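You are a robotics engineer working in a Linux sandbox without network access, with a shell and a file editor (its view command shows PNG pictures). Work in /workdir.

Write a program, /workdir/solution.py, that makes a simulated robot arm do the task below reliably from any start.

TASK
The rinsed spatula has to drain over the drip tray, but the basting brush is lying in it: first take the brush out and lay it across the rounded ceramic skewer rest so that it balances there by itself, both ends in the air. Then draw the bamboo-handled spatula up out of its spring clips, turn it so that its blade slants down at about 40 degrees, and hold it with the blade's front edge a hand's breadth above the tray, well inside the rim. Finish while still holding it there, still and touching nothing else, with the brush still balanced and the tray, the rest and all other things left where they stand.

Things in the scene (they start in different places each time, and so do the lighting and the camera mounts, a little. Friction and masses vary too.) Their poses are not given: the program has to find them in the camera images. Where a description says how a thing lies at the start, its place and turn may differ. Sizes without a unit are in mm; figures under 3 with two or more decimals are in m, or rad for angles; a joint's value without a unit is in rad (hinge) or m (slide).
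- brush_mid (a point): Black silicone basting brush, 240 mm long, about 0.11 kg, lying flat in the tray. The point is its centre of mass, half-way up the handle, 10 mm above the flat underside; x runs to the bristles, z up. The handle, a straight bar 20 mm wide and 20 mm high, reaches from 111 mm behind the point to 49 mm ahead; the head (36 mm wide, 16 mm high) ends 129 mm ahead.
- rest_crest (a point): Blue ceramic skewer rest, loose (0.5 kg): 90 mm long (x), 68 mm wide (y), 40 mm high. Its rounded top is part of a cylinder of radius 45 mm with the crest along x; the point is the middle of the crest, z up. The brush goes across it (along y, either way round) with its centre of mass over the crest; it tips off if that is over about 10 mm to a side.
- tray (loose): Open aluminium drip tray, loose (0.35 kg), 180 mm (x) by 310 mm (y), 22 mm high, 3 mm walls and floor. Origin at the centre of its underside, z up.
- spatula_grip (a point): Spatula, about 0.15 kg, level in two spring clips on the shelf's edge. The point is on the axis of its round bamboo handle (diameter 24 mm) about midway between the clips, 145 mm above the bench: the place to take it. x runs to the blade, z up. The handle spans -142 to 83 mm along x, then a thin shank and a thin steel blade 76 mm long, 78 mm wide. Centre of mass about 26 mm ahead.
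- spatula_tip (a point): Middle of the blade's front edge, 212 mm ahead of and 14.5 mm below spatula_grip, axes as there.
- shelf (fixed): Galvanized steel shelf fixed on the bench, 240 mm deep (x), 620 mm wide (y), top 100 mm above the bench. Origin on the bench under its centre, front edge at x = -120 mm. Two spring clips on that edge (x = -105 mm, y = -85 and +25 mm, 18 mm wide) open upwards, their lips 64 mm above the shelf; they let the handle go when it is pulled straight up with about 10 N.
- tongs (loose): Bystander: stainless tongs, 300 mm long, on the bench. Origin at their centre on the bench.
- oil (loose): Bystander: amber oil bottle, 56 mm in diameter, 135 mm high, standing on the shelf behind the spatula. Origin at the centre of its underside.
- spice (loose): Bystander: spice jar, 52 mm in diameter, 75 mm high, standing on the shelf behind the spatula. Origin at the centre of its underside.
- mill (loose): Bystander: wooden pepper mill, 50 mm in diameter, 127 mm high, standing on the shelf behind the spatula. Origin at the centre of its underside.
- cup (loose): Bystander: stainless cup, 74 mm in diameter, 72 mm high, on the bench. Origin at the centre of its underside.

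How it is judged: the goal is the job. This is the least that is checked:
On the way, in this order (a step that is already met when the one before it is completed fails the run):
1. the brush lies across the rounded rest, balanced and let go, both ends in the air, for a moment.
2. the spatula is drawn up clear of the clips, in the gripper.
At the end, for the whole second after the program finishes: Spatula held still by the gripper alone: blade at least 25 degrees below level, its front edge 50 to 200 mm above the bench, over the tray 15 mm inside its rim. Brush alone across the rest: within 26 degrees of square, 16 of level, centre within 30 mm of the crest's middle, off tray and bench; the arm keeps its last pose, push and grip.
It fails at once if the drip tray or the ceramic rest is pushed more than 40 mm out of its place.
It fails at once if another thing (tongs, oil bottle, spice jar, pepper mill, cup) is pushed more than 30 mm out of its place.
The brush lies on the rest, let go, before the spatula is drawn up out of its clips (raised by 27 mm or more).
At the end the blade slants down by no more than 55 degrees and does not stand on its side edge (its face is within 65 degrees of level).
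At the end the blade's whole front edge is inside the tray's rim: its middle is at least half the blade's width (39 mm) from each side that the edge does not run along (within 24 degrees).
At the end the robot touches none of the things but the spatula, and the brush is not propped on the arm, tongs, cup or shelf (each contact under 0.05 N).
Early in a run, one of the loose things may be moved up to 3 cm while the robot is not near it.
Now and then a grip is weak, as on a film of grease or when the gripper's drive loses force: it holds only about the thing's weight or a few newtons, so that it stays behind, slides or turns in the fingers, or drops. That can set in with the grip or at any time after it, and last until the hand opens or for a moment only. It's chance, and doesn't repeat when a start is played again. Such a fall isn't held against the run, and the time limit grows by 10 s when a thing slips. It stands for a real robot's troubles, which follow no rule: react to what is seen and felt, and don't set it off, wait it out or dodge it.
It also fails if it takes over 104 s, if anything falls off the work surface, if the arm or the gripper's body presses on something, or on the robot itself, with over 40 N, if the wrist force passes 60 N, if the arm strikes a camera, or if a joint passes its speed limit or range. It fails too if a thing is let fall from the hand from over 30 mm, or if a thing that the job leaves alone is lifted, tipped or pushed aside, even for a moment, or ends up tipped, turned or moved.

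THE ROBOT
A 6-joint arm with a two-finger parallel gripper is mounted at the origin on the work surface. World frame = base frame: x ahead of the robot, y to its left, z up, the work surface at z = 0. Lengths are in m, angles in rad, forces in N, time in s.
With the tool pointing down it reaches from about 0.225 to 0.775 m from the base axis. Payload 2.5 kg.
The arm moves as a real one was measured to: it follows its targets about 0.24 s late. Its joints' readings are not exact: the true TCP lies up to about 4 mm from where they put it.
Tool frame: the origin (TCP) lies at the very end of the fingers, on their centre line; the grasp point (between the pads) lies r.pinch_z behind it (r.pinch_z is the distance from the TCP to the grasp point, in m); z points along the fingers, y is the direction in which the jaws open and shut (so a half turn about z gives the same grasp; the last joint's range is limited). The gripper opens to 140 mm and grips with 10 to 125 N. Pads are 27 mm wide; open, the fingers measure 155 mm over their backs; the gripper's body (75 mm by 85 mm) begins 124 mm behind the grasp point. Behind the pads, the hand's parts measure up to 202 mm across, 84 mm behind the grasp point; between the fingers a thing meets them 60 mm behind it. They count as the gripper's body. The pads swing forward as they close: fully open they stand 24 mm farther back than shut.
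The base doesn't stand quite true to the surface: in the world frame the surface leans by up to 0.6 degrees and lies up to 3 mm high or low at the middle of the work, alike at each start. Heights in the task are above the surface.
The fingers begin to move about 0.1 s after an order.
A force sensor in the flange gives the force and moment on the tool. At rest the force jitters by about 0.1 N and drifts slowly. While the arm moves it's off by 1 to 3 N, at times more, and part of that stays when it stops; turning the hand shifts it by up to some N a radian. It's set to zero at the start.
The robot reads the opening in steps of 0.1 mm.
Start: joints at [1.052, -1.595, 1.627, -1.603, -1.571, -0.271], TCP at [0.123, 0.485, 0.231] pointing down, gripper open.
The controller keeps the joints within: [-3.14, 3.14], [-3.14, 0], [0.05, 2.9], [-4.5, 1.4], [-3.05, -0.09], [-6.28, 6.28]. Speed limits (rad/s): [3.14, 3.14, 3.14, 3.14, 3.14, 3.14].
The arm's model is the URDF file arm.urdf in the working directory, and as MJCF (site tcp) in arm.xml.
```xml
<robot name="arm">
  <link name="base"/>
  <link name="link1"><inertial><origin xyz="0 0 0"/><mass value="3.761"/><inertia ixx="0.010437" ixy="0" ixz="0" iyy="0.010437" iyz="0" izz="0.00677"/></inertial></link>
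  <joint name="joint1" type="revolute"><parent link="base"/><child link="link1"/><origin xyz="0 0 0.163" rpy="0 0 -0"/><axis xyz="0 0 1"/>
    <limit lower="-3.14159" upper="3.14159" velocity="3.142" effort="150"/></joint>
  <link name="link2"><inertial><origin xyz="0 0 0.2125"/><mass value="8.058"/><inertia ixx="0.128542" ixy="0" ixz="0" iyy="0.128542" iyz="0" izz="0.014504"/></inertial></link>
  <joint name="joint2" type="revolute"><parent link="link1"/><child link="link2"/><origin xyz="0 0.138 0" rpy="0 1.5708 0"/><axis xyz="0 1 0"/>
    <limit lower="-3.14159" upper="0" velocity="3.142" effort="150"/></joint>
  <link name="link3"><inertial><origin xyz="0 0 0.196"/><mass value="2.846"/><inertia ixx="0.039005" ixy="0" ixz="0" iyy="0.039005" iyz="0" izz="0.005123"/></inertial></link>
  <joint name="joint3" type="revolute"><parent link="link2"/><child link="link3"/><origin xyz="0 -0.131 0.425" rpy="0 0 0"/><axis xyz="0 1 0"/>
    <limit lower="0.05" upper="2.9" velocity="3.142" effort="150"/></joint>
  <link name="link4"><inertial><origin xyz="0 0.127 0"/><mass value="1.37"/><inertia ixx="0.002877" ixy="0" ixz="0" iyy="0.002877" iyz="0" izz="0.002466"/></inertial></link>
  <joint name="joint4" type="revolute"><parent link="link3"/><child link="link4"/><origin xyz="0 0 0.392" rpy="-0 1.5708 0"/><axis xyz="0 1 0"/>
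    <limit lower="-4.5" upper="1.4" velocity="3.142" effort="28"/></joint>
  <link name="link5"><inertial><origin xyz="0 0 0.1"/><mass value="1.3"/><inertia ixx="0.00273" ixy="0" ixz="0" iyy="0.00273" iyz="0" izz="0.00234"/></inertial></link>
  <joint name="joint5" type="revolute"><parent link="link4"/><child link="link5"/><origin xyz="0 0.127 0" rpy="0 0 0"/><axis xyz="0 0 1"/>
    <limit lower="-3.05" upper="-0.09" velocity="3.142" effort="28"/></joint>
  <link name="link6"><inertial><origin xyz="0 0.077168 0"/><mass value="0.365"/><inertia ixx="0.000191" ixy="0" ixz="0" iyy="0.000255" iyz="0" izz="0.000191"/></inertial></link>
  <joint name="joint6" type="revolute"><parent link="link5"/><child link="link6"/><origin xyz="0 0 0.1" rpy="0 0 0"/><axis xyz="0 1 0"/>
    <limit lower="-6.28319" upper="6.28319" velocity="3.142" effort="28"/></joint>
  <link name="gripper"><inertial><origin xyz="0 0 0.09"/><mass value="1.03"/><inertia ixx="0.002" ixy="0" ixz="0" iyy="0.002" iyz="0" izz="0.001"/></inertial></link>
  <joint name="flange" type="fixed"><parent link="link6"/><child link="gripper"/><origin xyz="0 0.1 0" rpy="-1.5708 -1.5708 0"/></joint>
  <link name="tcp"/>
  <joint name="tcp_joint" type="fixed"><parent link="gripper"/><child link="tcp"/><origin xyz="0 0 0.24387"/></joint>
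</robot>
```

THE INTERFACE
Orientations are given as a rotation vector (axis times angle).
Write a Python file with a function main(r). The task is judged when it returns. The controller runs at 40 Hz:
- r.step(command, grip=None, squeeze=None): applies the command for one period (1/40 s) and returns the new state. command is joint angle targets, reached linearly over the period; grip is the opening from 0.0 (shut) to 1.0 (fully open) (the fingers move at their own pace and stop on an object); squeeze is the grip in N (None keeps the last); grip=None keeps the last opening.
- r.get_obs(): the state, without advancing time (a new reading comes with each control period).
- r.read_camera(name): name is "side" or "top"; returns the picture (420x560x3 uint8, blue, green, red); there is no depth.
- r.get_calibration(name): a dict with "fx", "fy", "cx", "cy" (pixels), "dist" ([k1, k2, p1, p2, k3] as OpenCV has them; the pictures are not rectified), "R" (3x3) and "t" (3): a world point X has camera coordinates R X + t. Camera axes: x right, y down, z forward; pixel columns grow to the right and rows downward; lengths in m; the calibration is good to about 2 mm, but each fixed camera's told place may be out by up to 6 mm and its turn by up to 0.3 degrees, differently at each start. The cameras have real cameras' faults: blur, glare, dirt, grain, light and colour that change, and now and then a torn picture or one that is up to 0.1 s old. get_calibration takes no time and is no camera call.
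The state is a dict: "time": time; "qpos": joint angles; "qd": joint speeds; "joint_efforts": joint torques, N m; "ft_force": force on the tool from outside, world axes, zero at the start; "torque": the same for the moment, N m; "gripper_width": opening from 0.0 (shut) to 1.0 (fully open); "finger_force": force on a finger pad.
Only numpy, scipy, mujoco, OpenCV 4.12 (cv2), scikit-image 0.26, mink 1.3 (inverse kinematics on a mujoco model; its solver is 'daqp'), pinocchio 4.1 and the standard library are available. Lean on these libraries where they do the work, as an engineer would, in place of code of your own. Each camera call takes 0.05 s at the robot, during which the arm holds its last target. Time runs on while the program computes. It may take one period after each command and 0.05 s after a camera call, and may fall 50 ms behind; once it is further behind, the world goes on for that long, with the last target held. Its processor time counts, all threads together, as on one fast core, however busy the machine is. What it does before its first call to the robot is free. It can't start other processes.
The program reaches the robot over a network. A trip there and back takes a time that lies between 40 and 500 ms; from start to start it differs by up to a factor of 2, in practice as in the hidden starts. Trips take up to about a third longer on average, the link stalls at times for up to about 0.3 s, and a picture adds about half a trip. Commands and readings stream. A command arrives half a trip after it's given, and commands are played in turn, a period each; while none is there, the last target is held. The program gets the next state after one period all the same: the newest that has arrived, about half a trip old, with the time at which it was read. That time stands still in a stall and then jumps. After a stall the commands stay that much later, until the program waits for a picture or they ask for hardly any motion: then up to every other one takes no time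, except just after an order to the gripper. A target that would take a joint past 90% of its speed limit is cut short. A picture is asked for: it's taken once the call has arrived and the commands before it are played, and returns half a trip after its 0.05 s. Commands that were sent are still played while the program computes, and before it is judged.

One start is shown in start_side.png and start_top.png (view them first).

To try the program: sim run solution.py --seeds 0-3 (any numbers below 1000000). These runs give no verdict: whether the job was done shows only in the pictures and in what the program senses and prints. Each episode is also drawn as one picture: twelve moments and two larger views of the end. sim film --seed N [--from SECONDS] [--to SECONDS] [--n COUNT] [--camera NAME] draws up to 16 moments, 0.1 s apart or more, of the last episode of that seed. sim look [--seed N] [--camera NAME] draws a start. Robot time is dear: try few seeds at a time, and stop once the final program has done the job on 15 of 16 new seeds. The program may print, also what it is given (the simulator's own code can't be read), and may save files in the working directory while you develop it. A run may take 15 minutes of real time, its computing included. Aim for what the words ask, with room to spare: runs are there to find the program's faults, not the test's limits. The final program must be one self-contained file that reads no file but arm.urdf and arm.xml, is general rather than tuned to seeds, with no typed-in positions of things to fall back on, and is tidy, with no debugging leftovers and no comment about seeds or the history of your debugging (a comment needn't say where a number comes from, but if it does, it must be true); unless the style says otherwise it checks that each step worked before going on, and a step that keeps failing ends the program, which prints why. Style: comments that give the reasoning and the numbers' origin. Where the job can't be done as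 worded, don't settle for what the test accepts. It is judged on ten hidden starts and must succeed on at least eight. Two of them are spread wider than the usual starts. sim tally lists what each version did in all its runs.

```bash
cd /workdir; ls -la; cat arm.xml; sim --help; nproc
```

View /workdir/start_side.png

View /workdir/start_top.png

```text
total 676
drwxr-xr-x  3 agent agent   4096 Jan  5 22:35 .
drwxr-xr-x 23 root  root    4096 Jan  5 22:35 ..
-rw-r--r--  1 agent agent   2854 Jan  1  1970 arm.urdf
-rw-r--r--  1 agent agent   1910 Jan  1  1970 arm.xml
drwxr-xr-x  2 agent agent   4096 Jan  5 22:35 pics
-rw-r--r--  1 agent agent 402458 Jan  1  1970 start_side.png
-rw-r--r--  1 agent agent 265828 Jan  1  1970 start_top.png
<mujoco model="arm">
  <compiler angle="radian" eulerseq="XYZ"/>
  <worldbody>
    <body name="link1" pos="0 0 0.163" euler="0 0 -0">
      <joint name="joint1" axis="0 0 1" range="-3.14159 3.14159" armature="2.92"/>
      <inertial pos="0 0 0" mass="3.761" fullinertia="0.010437 0.010437 0.00677 0 0 0"/>
      <body name="link2" pos="0 0.138 0" euler="0 1.5708 0">
        <joint name="joint2" axis="0 1 0" range="-3.14159 0" armature="2.93"/>
        <inertial pos="0 0 0.2125" mass="8.058" fullinertia="0.128542 0.128542 0.014504 0 0 0"/>
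        <body name="link3" pos="0 -0.131 0.425" euler="0 0 0">
          <joint name="joint3" axis="0 1 0" range="0.05 2.9" armature="2.59"/>
          <inertial pos="0 0 0.196" mass="2.846" fullinertia="0.039005 0.039005 0.005123 0 0 0"/>
          <body name="link4" pos="0 0 0.392" euler="-0 1.5708 0">
            <joint name="joint4" axis="0 1 0" range="-4.5 1.4" armature="0.304"/>
            <inertial pos="0 0.127 0" mass="1.37" fullinertia="0.002877 0.002877 0.002466 0 0 0"/>
            <body name="link5" pos="0 0.127 0" euler="0 0 0">
              <joint name="joint5" axis="0 0 1" range="-3.05 -0.09" armature="0.299"/>
              <inertial pos="0 0 0.1" mass="1.3" fullinertia="0.00273 0.00273 0.00234 0 0 0"/>
              <body name="link6" pos="0 0 0.1" euler="0 0 0">
                <joint name="joint6" axis="0 1 0" range="-6.28319 6.28319" armature="0.292"/>
                <inertial pos="0 0.077168 0" mass="0.365" fullinertia="0.000191 0.000255 0.000191 0 0 0"/>
                <body name="gripper" pos="0 0.1 0" euler="-1.5708 -1.5708 0">
                  <inertial pos="0 0 0.090" mass="1.03" diaginertia="0.002 0.002 0.001"/>
                  <site name="tcp" pos="0 0 0.24387"/>
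                </body>
              </body>
            </body>
          </body>
        </body>
      </body>
    </body>
  </worldbody>
</mujoco>usage: sim [-h] {run,look,film,tally} ...

positional arguments:
  {run,look,film,tally}

options:
  -h, --help            show this help message and exit
4
```

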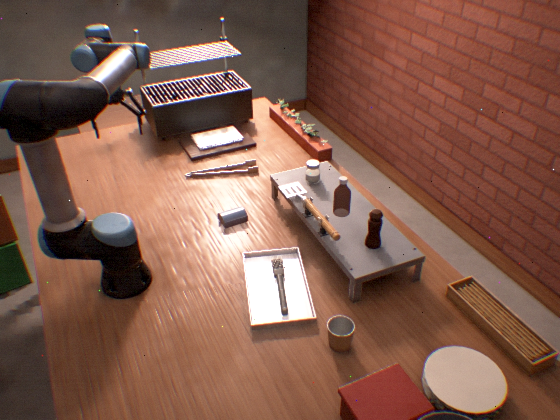

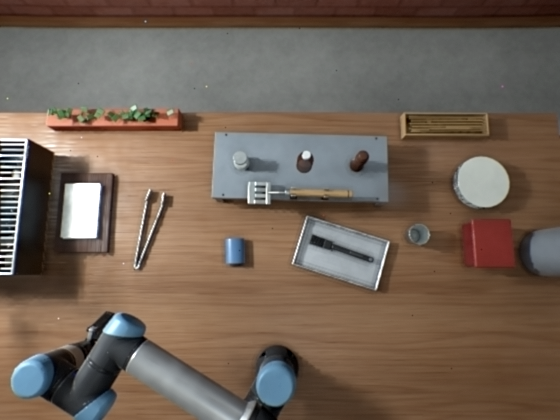

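```bash
cd /workdir; sim run --help; sim look --help; sim film --help; sim tally; ls pics
mkdir -p data; cat > cap.py <<'E'
import numpy as np, pickle, time, os
def main(r):
    d={'cal':{c:r.get_calibration(c) for c in('top','side')},'img':{'top':[],'side':[]}}
    print(r.pinch_z, r.get_obs(), [a for a in dir(r) if not a.startswith('_')])
    for i in range(5):
        for c in('top','side'):
            d['img'][c].append(r.read_camera(c)); print(r.get_obs()['time'],end=' ')
    print(d['cal'])
    pickle.dump(d,open('data/cap_%d.pkl'%int(abs(d['cal']['top']['t'][0])*1e7),'wb'))
E
sim run cap.py --seeds 0-3
```

```text
usage: sim run [-h] [--seeds SEEDS] [--film] program

positional arguments:
  program

options:
  -h, --help     show this help message and exit
  --seeds SEEDS
  --film
usage: sim look [-h] [--seed SEED] [--camera CAMERA]

options:
  -h, --help       show this help message and exit
  --seed SEED
  --camera CAMERA
usage: sim film [-h] [--seed SEED] [--from START] [--to STOP] [--n N]
                [--camera CAMERA]

options:
  -h, --help       show this help message and exit
  --seed SEED
  --from START
  --to STOP
  --n N
  --camera CAMERA
no runs yet
seed 0: ran (4.5 s)
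  peaks (forces smoothed over 0.04 s; joint_speed as a share of its limit): {'wrist_N': 0.02, 'joint_speed': 0.0}
  printed:
    0.0188 {'time': 0.0, 'qpos': array([ 1.051692, -1.5945  ,  1.6272  , -1.6035  , -1.5708  , -0.271308]), 'qd': array([ 0.00047677, -0.00024472, -0.00107426, -0.0005646 , -0.00072909,
           -0.00026444]), 'joint_efforts': array([-5.83286938e-02, -2.27097633e+01, -2.37039160e+01, -2.65142006e+00,
           -8.81732162e-03,  6.26798511e-03]), 'ft_force': array([0., 0., 0.]), 'torque': array([-4.97363228e-05, -6.99805952e-04,  4.23319898e-04]), 'finger_force': 0.0, 'gripper_width': 0.9998357142857142} ['MotionError', 'get_calibration', 'get_obs', 'pinch_z', 'read_camera', 'step']
    0.2417 0.55 0.875 1.175 1.5 1.8417 2.1583 2.475 2.7917 3.1083 {'top': {'fx': 384.58, 'fy': 384.58, 'cx': 279.5, 'cy': 209.5, 'dist': array([-0.05,  0.06,  0.  ,  0.  ,  0.  ]), 'R': array([[-7.31355222e-03, -9.99970963e-01, -2.14138049e-03],
           [-9.87601023e-01,  7.55886536e-03, -1.56802685e-01],
           [ 1.56814318e-01,  9.68044940e-04, -9.87627628e-01]]), 't': array([-0.01889864,  0.55802516,  1.33734151])}, 'side': {'fx': 529.725, 'fy': 529.725, 'cx': 286.9375, 'cy': 214.3125, 'dist': array([0.0334, 0.    , 0.    , 0.    , 0.    ]), 'R': array([[ 0.91069157, -0.41307598,  0.00301491],
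           [-0.23096534, -0.51522371, -0.82534813],
           [ 0.34248484,  0.75094125, -0.56461613]]), 't': array([-0.50819513,  0.204312  ,  1.64405499])}}
seed 1: ran (5.65 s)
  peaks (forces smoothed over 0.04 s; joint_speed as a share of its limit): {'wrist_N': 0.02, 'joint_speed': 0.0}
  printed:
    0.0188 {'time': 0.0, 'qpos': array([ 1.051704, -1.5945  ,  1.6272  , -1.6035  , -1.5708  , -0.271296]), 'qd': array([-0.00016486,  0.00020759, -0.00093741, -0.00021705,  0.00105637,
            0.00054515]), 'joint_efforts': array([-5.49158349e-02, -2.27304009e+01, -2.36961267e+01, -2.64908284e+00,
            8.57384767e-03,  1.46285560e-02]), 'ft_force': array([0., 0., 0.]), 'torque': array([0.00811115, 0.00540712, 0.00305637]), 'finger_force': 0.0, 'gripper_width': 0.9998357142857142} ['MotionError', 'get_calibration', 'get_obs', 'pinch_z', 'read_camera', 'step']
    0.3 0.7333 1.175 1.6167 2.0667 2.4917 2.9167 3.3583 3.7833 4.225 {'top': {'fx': 384.58, 'fy': 384.58, 'cx': 279.5, 'cy': 209.5, 'dist': array([-0.05,  0.06,  0.  ,  0.  ,  0.  ]), 'R': array([[-0.01993315, -0.99976847, -0.00810409],
           [-0.98623653,  0.02099276, -0.16400248],
           [ 0.16413464,  0.00472347, -0.98642664]]), 't': array([0.00413072, 0.55407056, 1.35691752])}, 'side': {'fx': 529.725, 'fy': 529.725, 'cx': 286.9375, 'cy': 214.3125, 'dist': array([0.0334, 0.    , 0.    , 0.    , 0.    ]), 'R': array([[ 0.90130561, -0.4323593 , -0.02671404],
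           [-0.26732859, -0.5066344 , -0.81966884],
           [ 0.3408572 ,  0.74591355, -0.57221442]]), 't': array([-0.494951  ,  0.22663684,  1.64334304])}}
seed 2: ran (4.83 s)
  peaks (forces smoothed over 0.04 s; joint_speed as a share of its limit): {'wrist_N': 0.02, 'joint_speed': 0.0}
  printed:
    0.0188 {'time': 0.0, 'qpos': array([ 1.051704, -1.5945  ,  1.6272  , -1.6035  , -1.5708  , -0.271296]), 'qd': array([-0.00028056, -0.00037171,  0.00044495,  0.00015634,  0.00060678,
           -0.00094669]), 'joint_efforts': array([-5.82721562e-02, -2.27442736e+01, -2.37045310e+01, -2.65173381e+00,
           -7.38927332e-03, -1.13639271e-02]), 'ft_force': array([0., 0., 0.]), 'torque': array([-0.00012452,  0.00117837,  0.0008886 ]), 'finger_force': 0.0, 'gripper_width': 0.9998357142857142} ['MotionError', 'get_calibration', 'get_obs', 'pinch_z', 'read_camera', 'step']
    0.2417 0.5917 0.9417 1.2917 1.6583 2.0083 2.3583 2.7333 3.0667 3.4333 {'top': {'fx': 384.58, 'fy': 384.58, 'cx': 279.5, 'cy': 209.5, 'dist': array([-0.05,  0.06,  0.  ,  0.  ,  0.  ]), 'R': array([[ 0.01450767, -0.99968421,  0.02051843],
           [-0.98688237, -0.01761566, -0.16047701],
           [ 0.16078777, -0.01792113, -0.98682629]]), 't': array([-0.03127739,  0.56115259,  1.36198481])}, 'side': {'fx': 529.725, 'fy': 529.725, 'cx': 286.9375, 'cy': 214.3125, 'dist': array([0.0334, 0.    , 0.    , 0.    , 0.    ]), 'R': array([[ 0.90486217, -0.4256496 ,  0.00684643],
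           [-0.24208101, -0.52772104, -0.81419119],
           [ 0.35017316,  0.73507341, -0.58055649]]), 't': array([-0.51841358,  0.21283355,  1.64985511])}}
seed 3: ran (5.06 s)
  peaks (forces smoothed over 0.04 s; joint_speed as a share of its limit): {'wrist_N': 0.02, 'joint_speed': 0.0}
  printed:
    0.0188 {'time': 0.0, 'qpos': array([ 1.051704, -1.5945  ,  1.6272  , -1.6035  , -1.5708  , -0.271296]), 'qd': array([-4.33365458e-04,  5.07617256e-04, -4.35444721e-05,  3.41033392e-04,
           -1.38727454e-04, -7.28797584e-04]), 'joint_efforts': array([-7.14444027e-02, -2.27675813e+01, -2.37080766e+01, -2.63407723e+00,
            3.73564605e-05, -2.28418735e-03]), 'ft_force': array([0., 0., 0.]), 'torque': array([-0.00638546,  0.00100014,  0.00486779]), 'finger_force': 0.0, 'gripper_width': 0.9998357142857142} ['MotionError', 'get_calibration', 'get_obs', 'pinch_z', 'read_camera', 'step']
    0.2667 0.625 0.9833 1.375 1.775 2.1417 2.5 2.8917 3.2583 3.6417 {'top': {'fx': 384.58, 'fy': 384.58, 'cx': 279.5, 'cy': 209.5, 'dist': array([-0.05,  0.06,  0.  ,  0.  ,  0.  ]), 'R': array([[ 0.02319656, -0.9996924 , -0.00877588],
           [-0.99068577, -0.02180764, -0.13441035],
           [ 0.13417762,  0.011812  , -0.9908869 ]]), 't': array([-0.00925197,  0.53769548,  1.3758983 ])}, 'side': {'fx': 529.725, 'fy': 529.725, 'cx': 286.9375, 'cy': 214.3125, 'dist': array([0.0334, 0.    , 0.    , 0.    , 0.    ]), 'R': array([[ 0.90540401, -0.42449839,  0.00668576],
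           [-0.23616919, -0.51668192, -0.82296045],
           [ 0.35279979,  0.74353272, -0.56805932]]), 't': array([-0.49916916,  0.20764379,  1.6284194 ])}}
4 run
```

```bash
cd /workdir; ls -lt data pics; for s in 4 5 6 7 8 9 10 11; do sim look --seed $s --camera top; done; sim look --seed 4;  sim look --seed 4 --camera foo; ls pics
```

```text
data:
total 27568
-rw-r--r-- 1 agent agent 7057268 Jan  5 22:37 cap_41307.pkl
-rw-r--r-- 1 agent agent 7057268 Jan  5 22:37 cap_312773.pkl
-rw-r--r-- 1 agent agent 7057268 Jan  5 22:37 cap_188986.pkl
-rw-r--r-- 1 agent agent 7057268 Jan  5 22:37 cap_92519.pkl

pics:
total 0
picture: /workdir/pics/look_1.png
picture: /workdir/pics/look_2.png
picture: /workdir/pics/look_3.png
picture: /workdir/pics/look_4.png
picture: /workdir/pics/look_5.png
picture: /workdir/pics/look_6.png
picture: /workdir/pics/look_7.png
picture: /workdir/pics/look_8.png
picture: /workdir/pics/look_9.png
look_1.png
look_2.png
look_3.png
look_4.png
look_5.png
look_6.png
look_7.png
look_8.png
look_9.png
refused: cameras: side, top
```

```bash
cd /workdir; cat > v.py <<'E'
import cv2,numpy as np,pickle,glob
ims=[cv2.imread(f'pics/look_{i}.png') for i in range(1,10)]
print([i.shape for i in ims])
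ims=[cv2.resize(i,(560,420)) for i in ims]
cv2.imwrite('m.png',np.vstack([np.hstack(ims[i:i+3]) for i in (0,3,6)]))
T=[];S=[]
for f in sorted(glob.glob('data/cap*')):
    d=pickle.load(open(f,'rb'))
    t=np.median(d['img']['top'][:3],0).astype('u1');s=np.median(d['img']['side'][:3],0).astype('u1')
    T.append(cv2.resize(t[120:310,190:440],None,fx=4,fy=4,interpolation=cv2.INTER_CUBIC))
    S.append(cv2.resize(s[150:350,180:430],None,fx=4,fy=4,interpolation=cv2.INTER_CUBIC))
cv2.imwrite('t.png',np.vstack([np.hstack(T[:2]),np.hstack(T[2:])]))
cv2.imwrite('s.png',np.vstack([np.hstack(S[:2]),np.hstack(S[2:])]))
E
python3 v.py
```

View /workdir/m.png

View /workdir/t.png

View /workdir/s.png

```text
[(420, 560, 3), (420, 560, 3), (420, 560, 3), (420, 560, 3), (420, 560, 3), (420, 560, 3), (420, 560, 3), (420, 560, 3), (420, 560, 3)]
```

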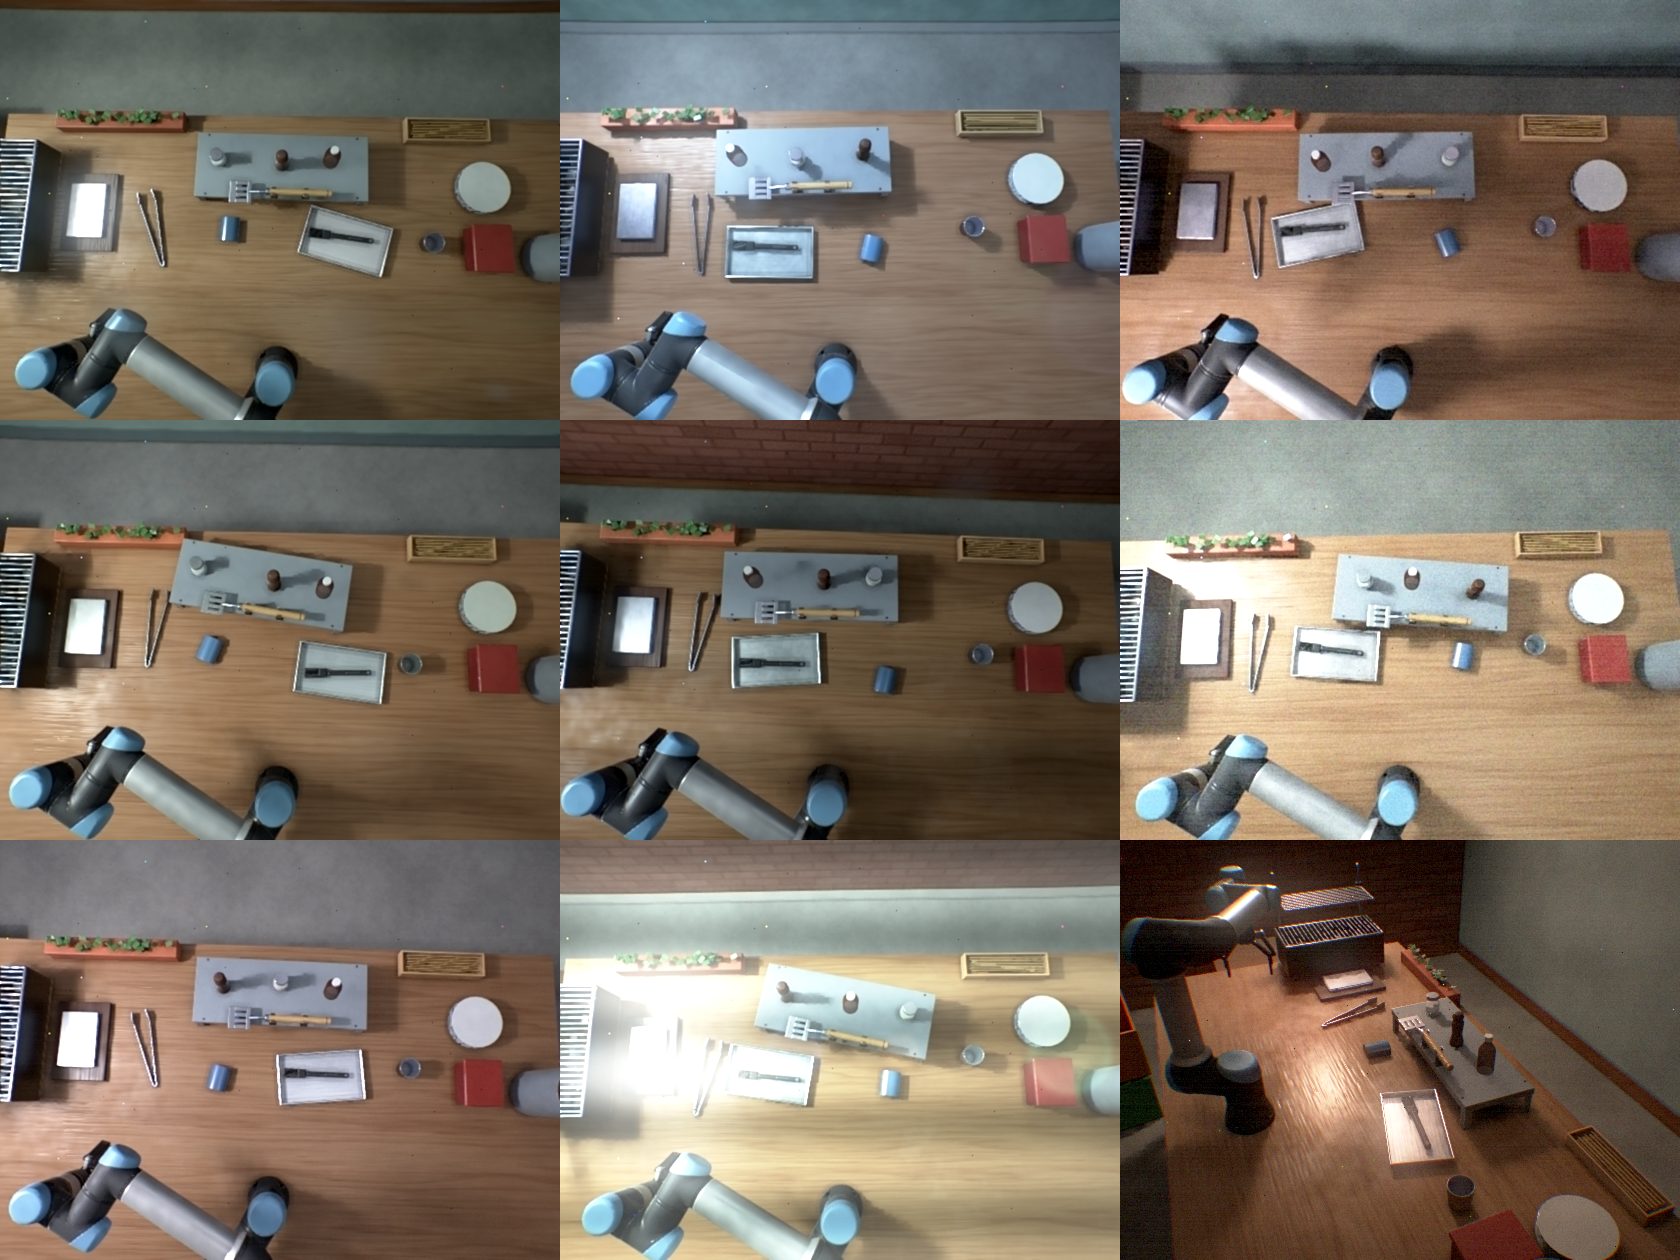

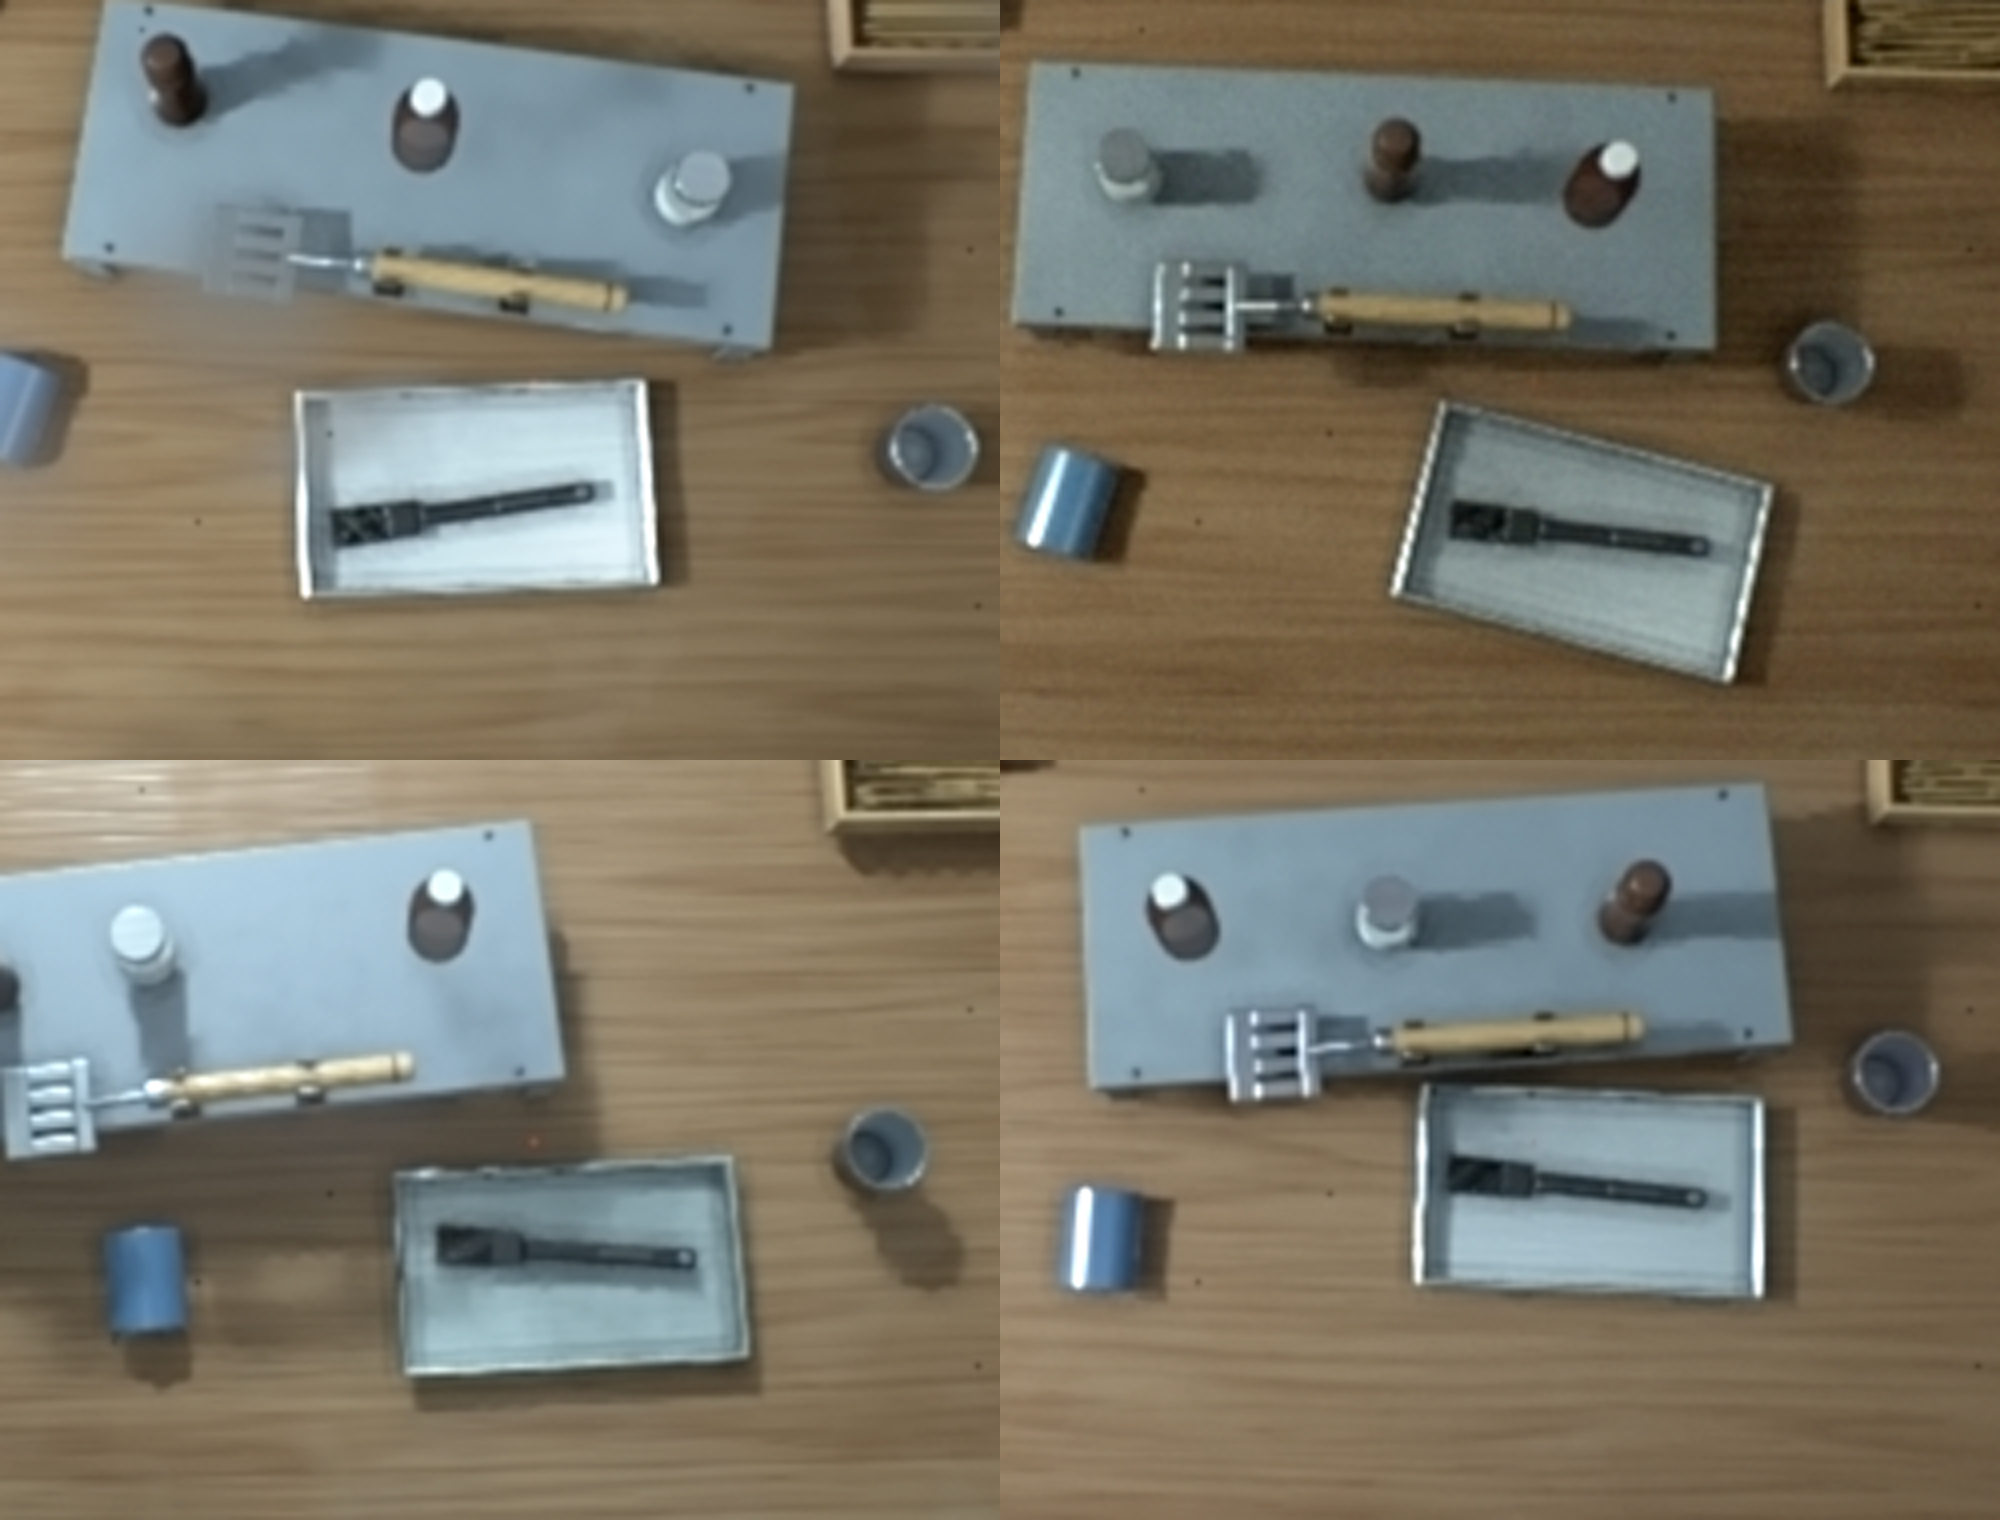

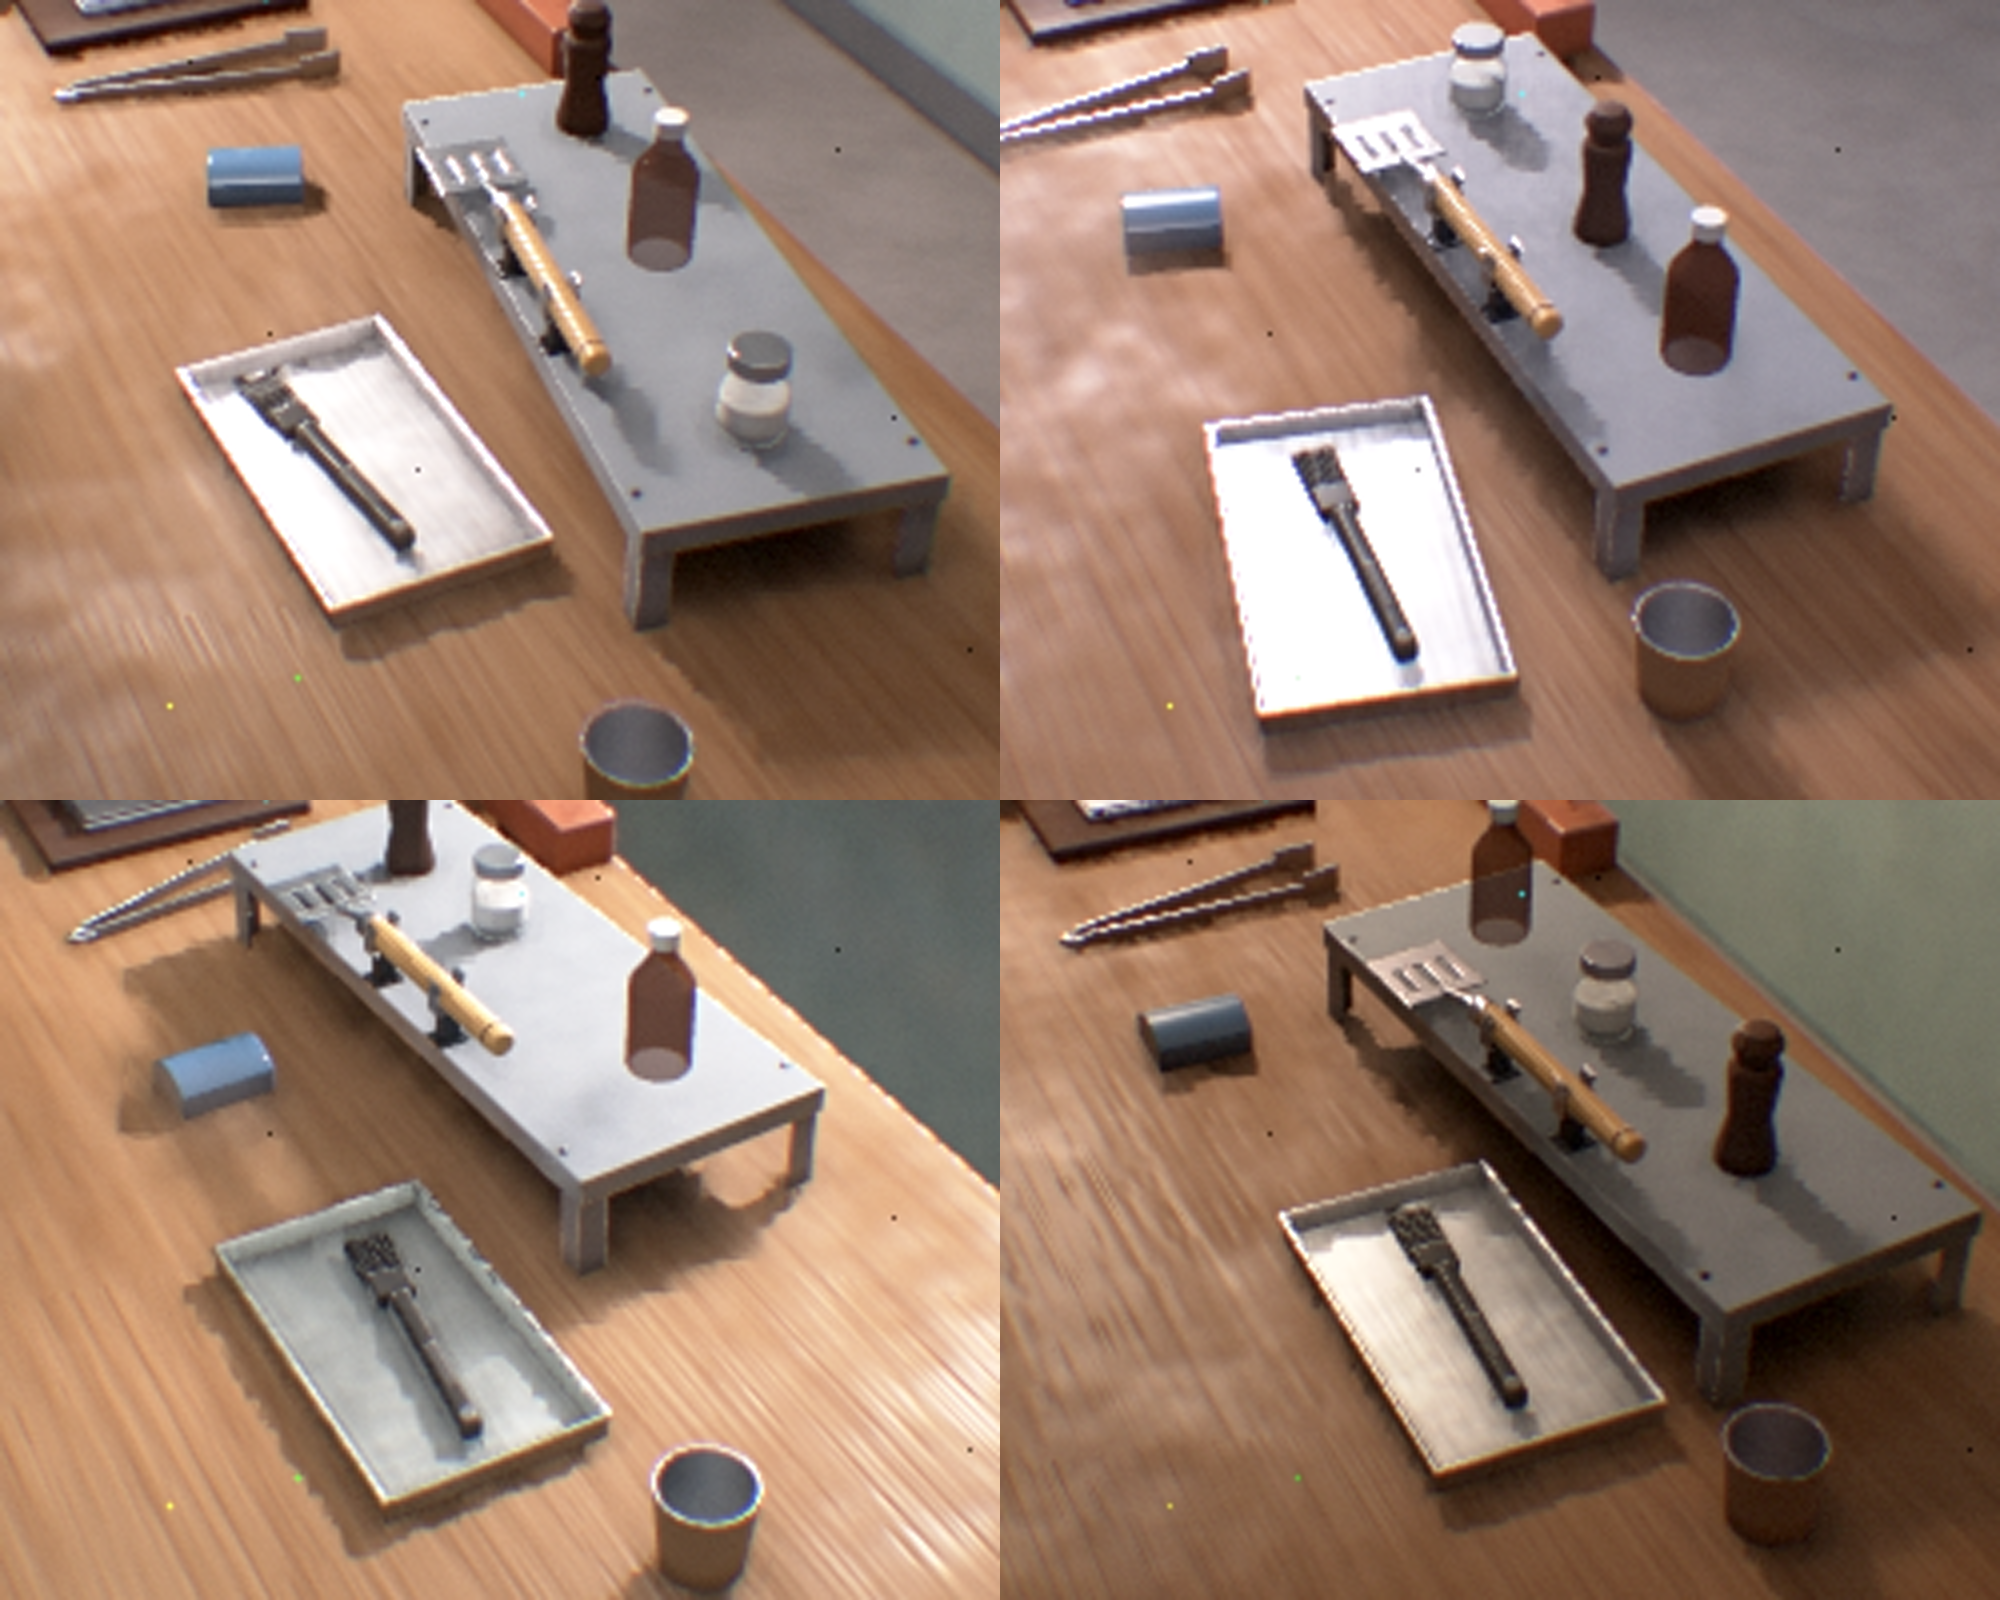

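```bash
cd /workdir; mv data/cap_188986.pkl data/s0.pkl; mv data/cap_41307.pkl data/s1.pkl; mv data/cap_312773.pkl data/s2.pkl; mv data/cap_92519.pkl data/s3.pkl
cat > cap.py <<'E'
import pickle
def main(r):
    d={'cal':{c:r.get_calibration(c) for c in('top','side')},'img':{'top':[],'side':[]}}
    for i in range(2):
        for c in('top','side'):
            d['img'][c].append(r.read_camera(c))
    pickle.dump(d,open('data/last.pkl','wb'))
E
for s in $(seq 4 19); do sim run cap.py --seeds $s | head -1; mv data/last.pkl data/s$s.pkl; done
cat > v.py <<'E'
import cv2,numpy as np,pickle,glob
R=[]
for s in range(4,20):
    d=pickle.load(open(f'data/s{s}.pkl','rb'))
    R.append(np.hstack([d['img']['top'][0][100:330,130:440],d['img']['side'][0][130:360,150:450]]))
R+=[R[0]*0]*2
cv2.imwrite('m.png',np.vstack([np.hstack(R[i:i+3]) for i in range(0,18,3)]))
E
python3 v.py; sim tally
```

View /workdir/m.png

```text
seed 4: ran (3.55 s)
seed 5: ran (3.26 s)
seed 6: ran (2.82 s)
seed 7: ran (3.61 s)
seed 8: ran (3.13 s)
seed 9: ran (2.64 s)
seed 10: ran (3.1 s)
seed 11: ran (2.89 s)
seed 12: ran (2.7 s)
seed 13: ran (2.94 s)
seed 14: ran (2.75 s)
seed 15: ran (3.18 s)
seed 16: ran (3.57 s)
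seed 17: ran (3.13 s)
seed 18: ran (3.04 s)
seed 19: ran (3.11 s)
version 1, cap.py: 4 runs, on seeds 0-3; peak wrist force 0 N, highest fall 0 mm, largest shift of a thing to be left alone 0 mm
version 2, cap.py: 16 runs, on seeds 4-19; peak wrist force 0 N, highest fall 0 mm, largest shift of a thing to be left alone 0 mm
The program as it stands hasn't run.
```

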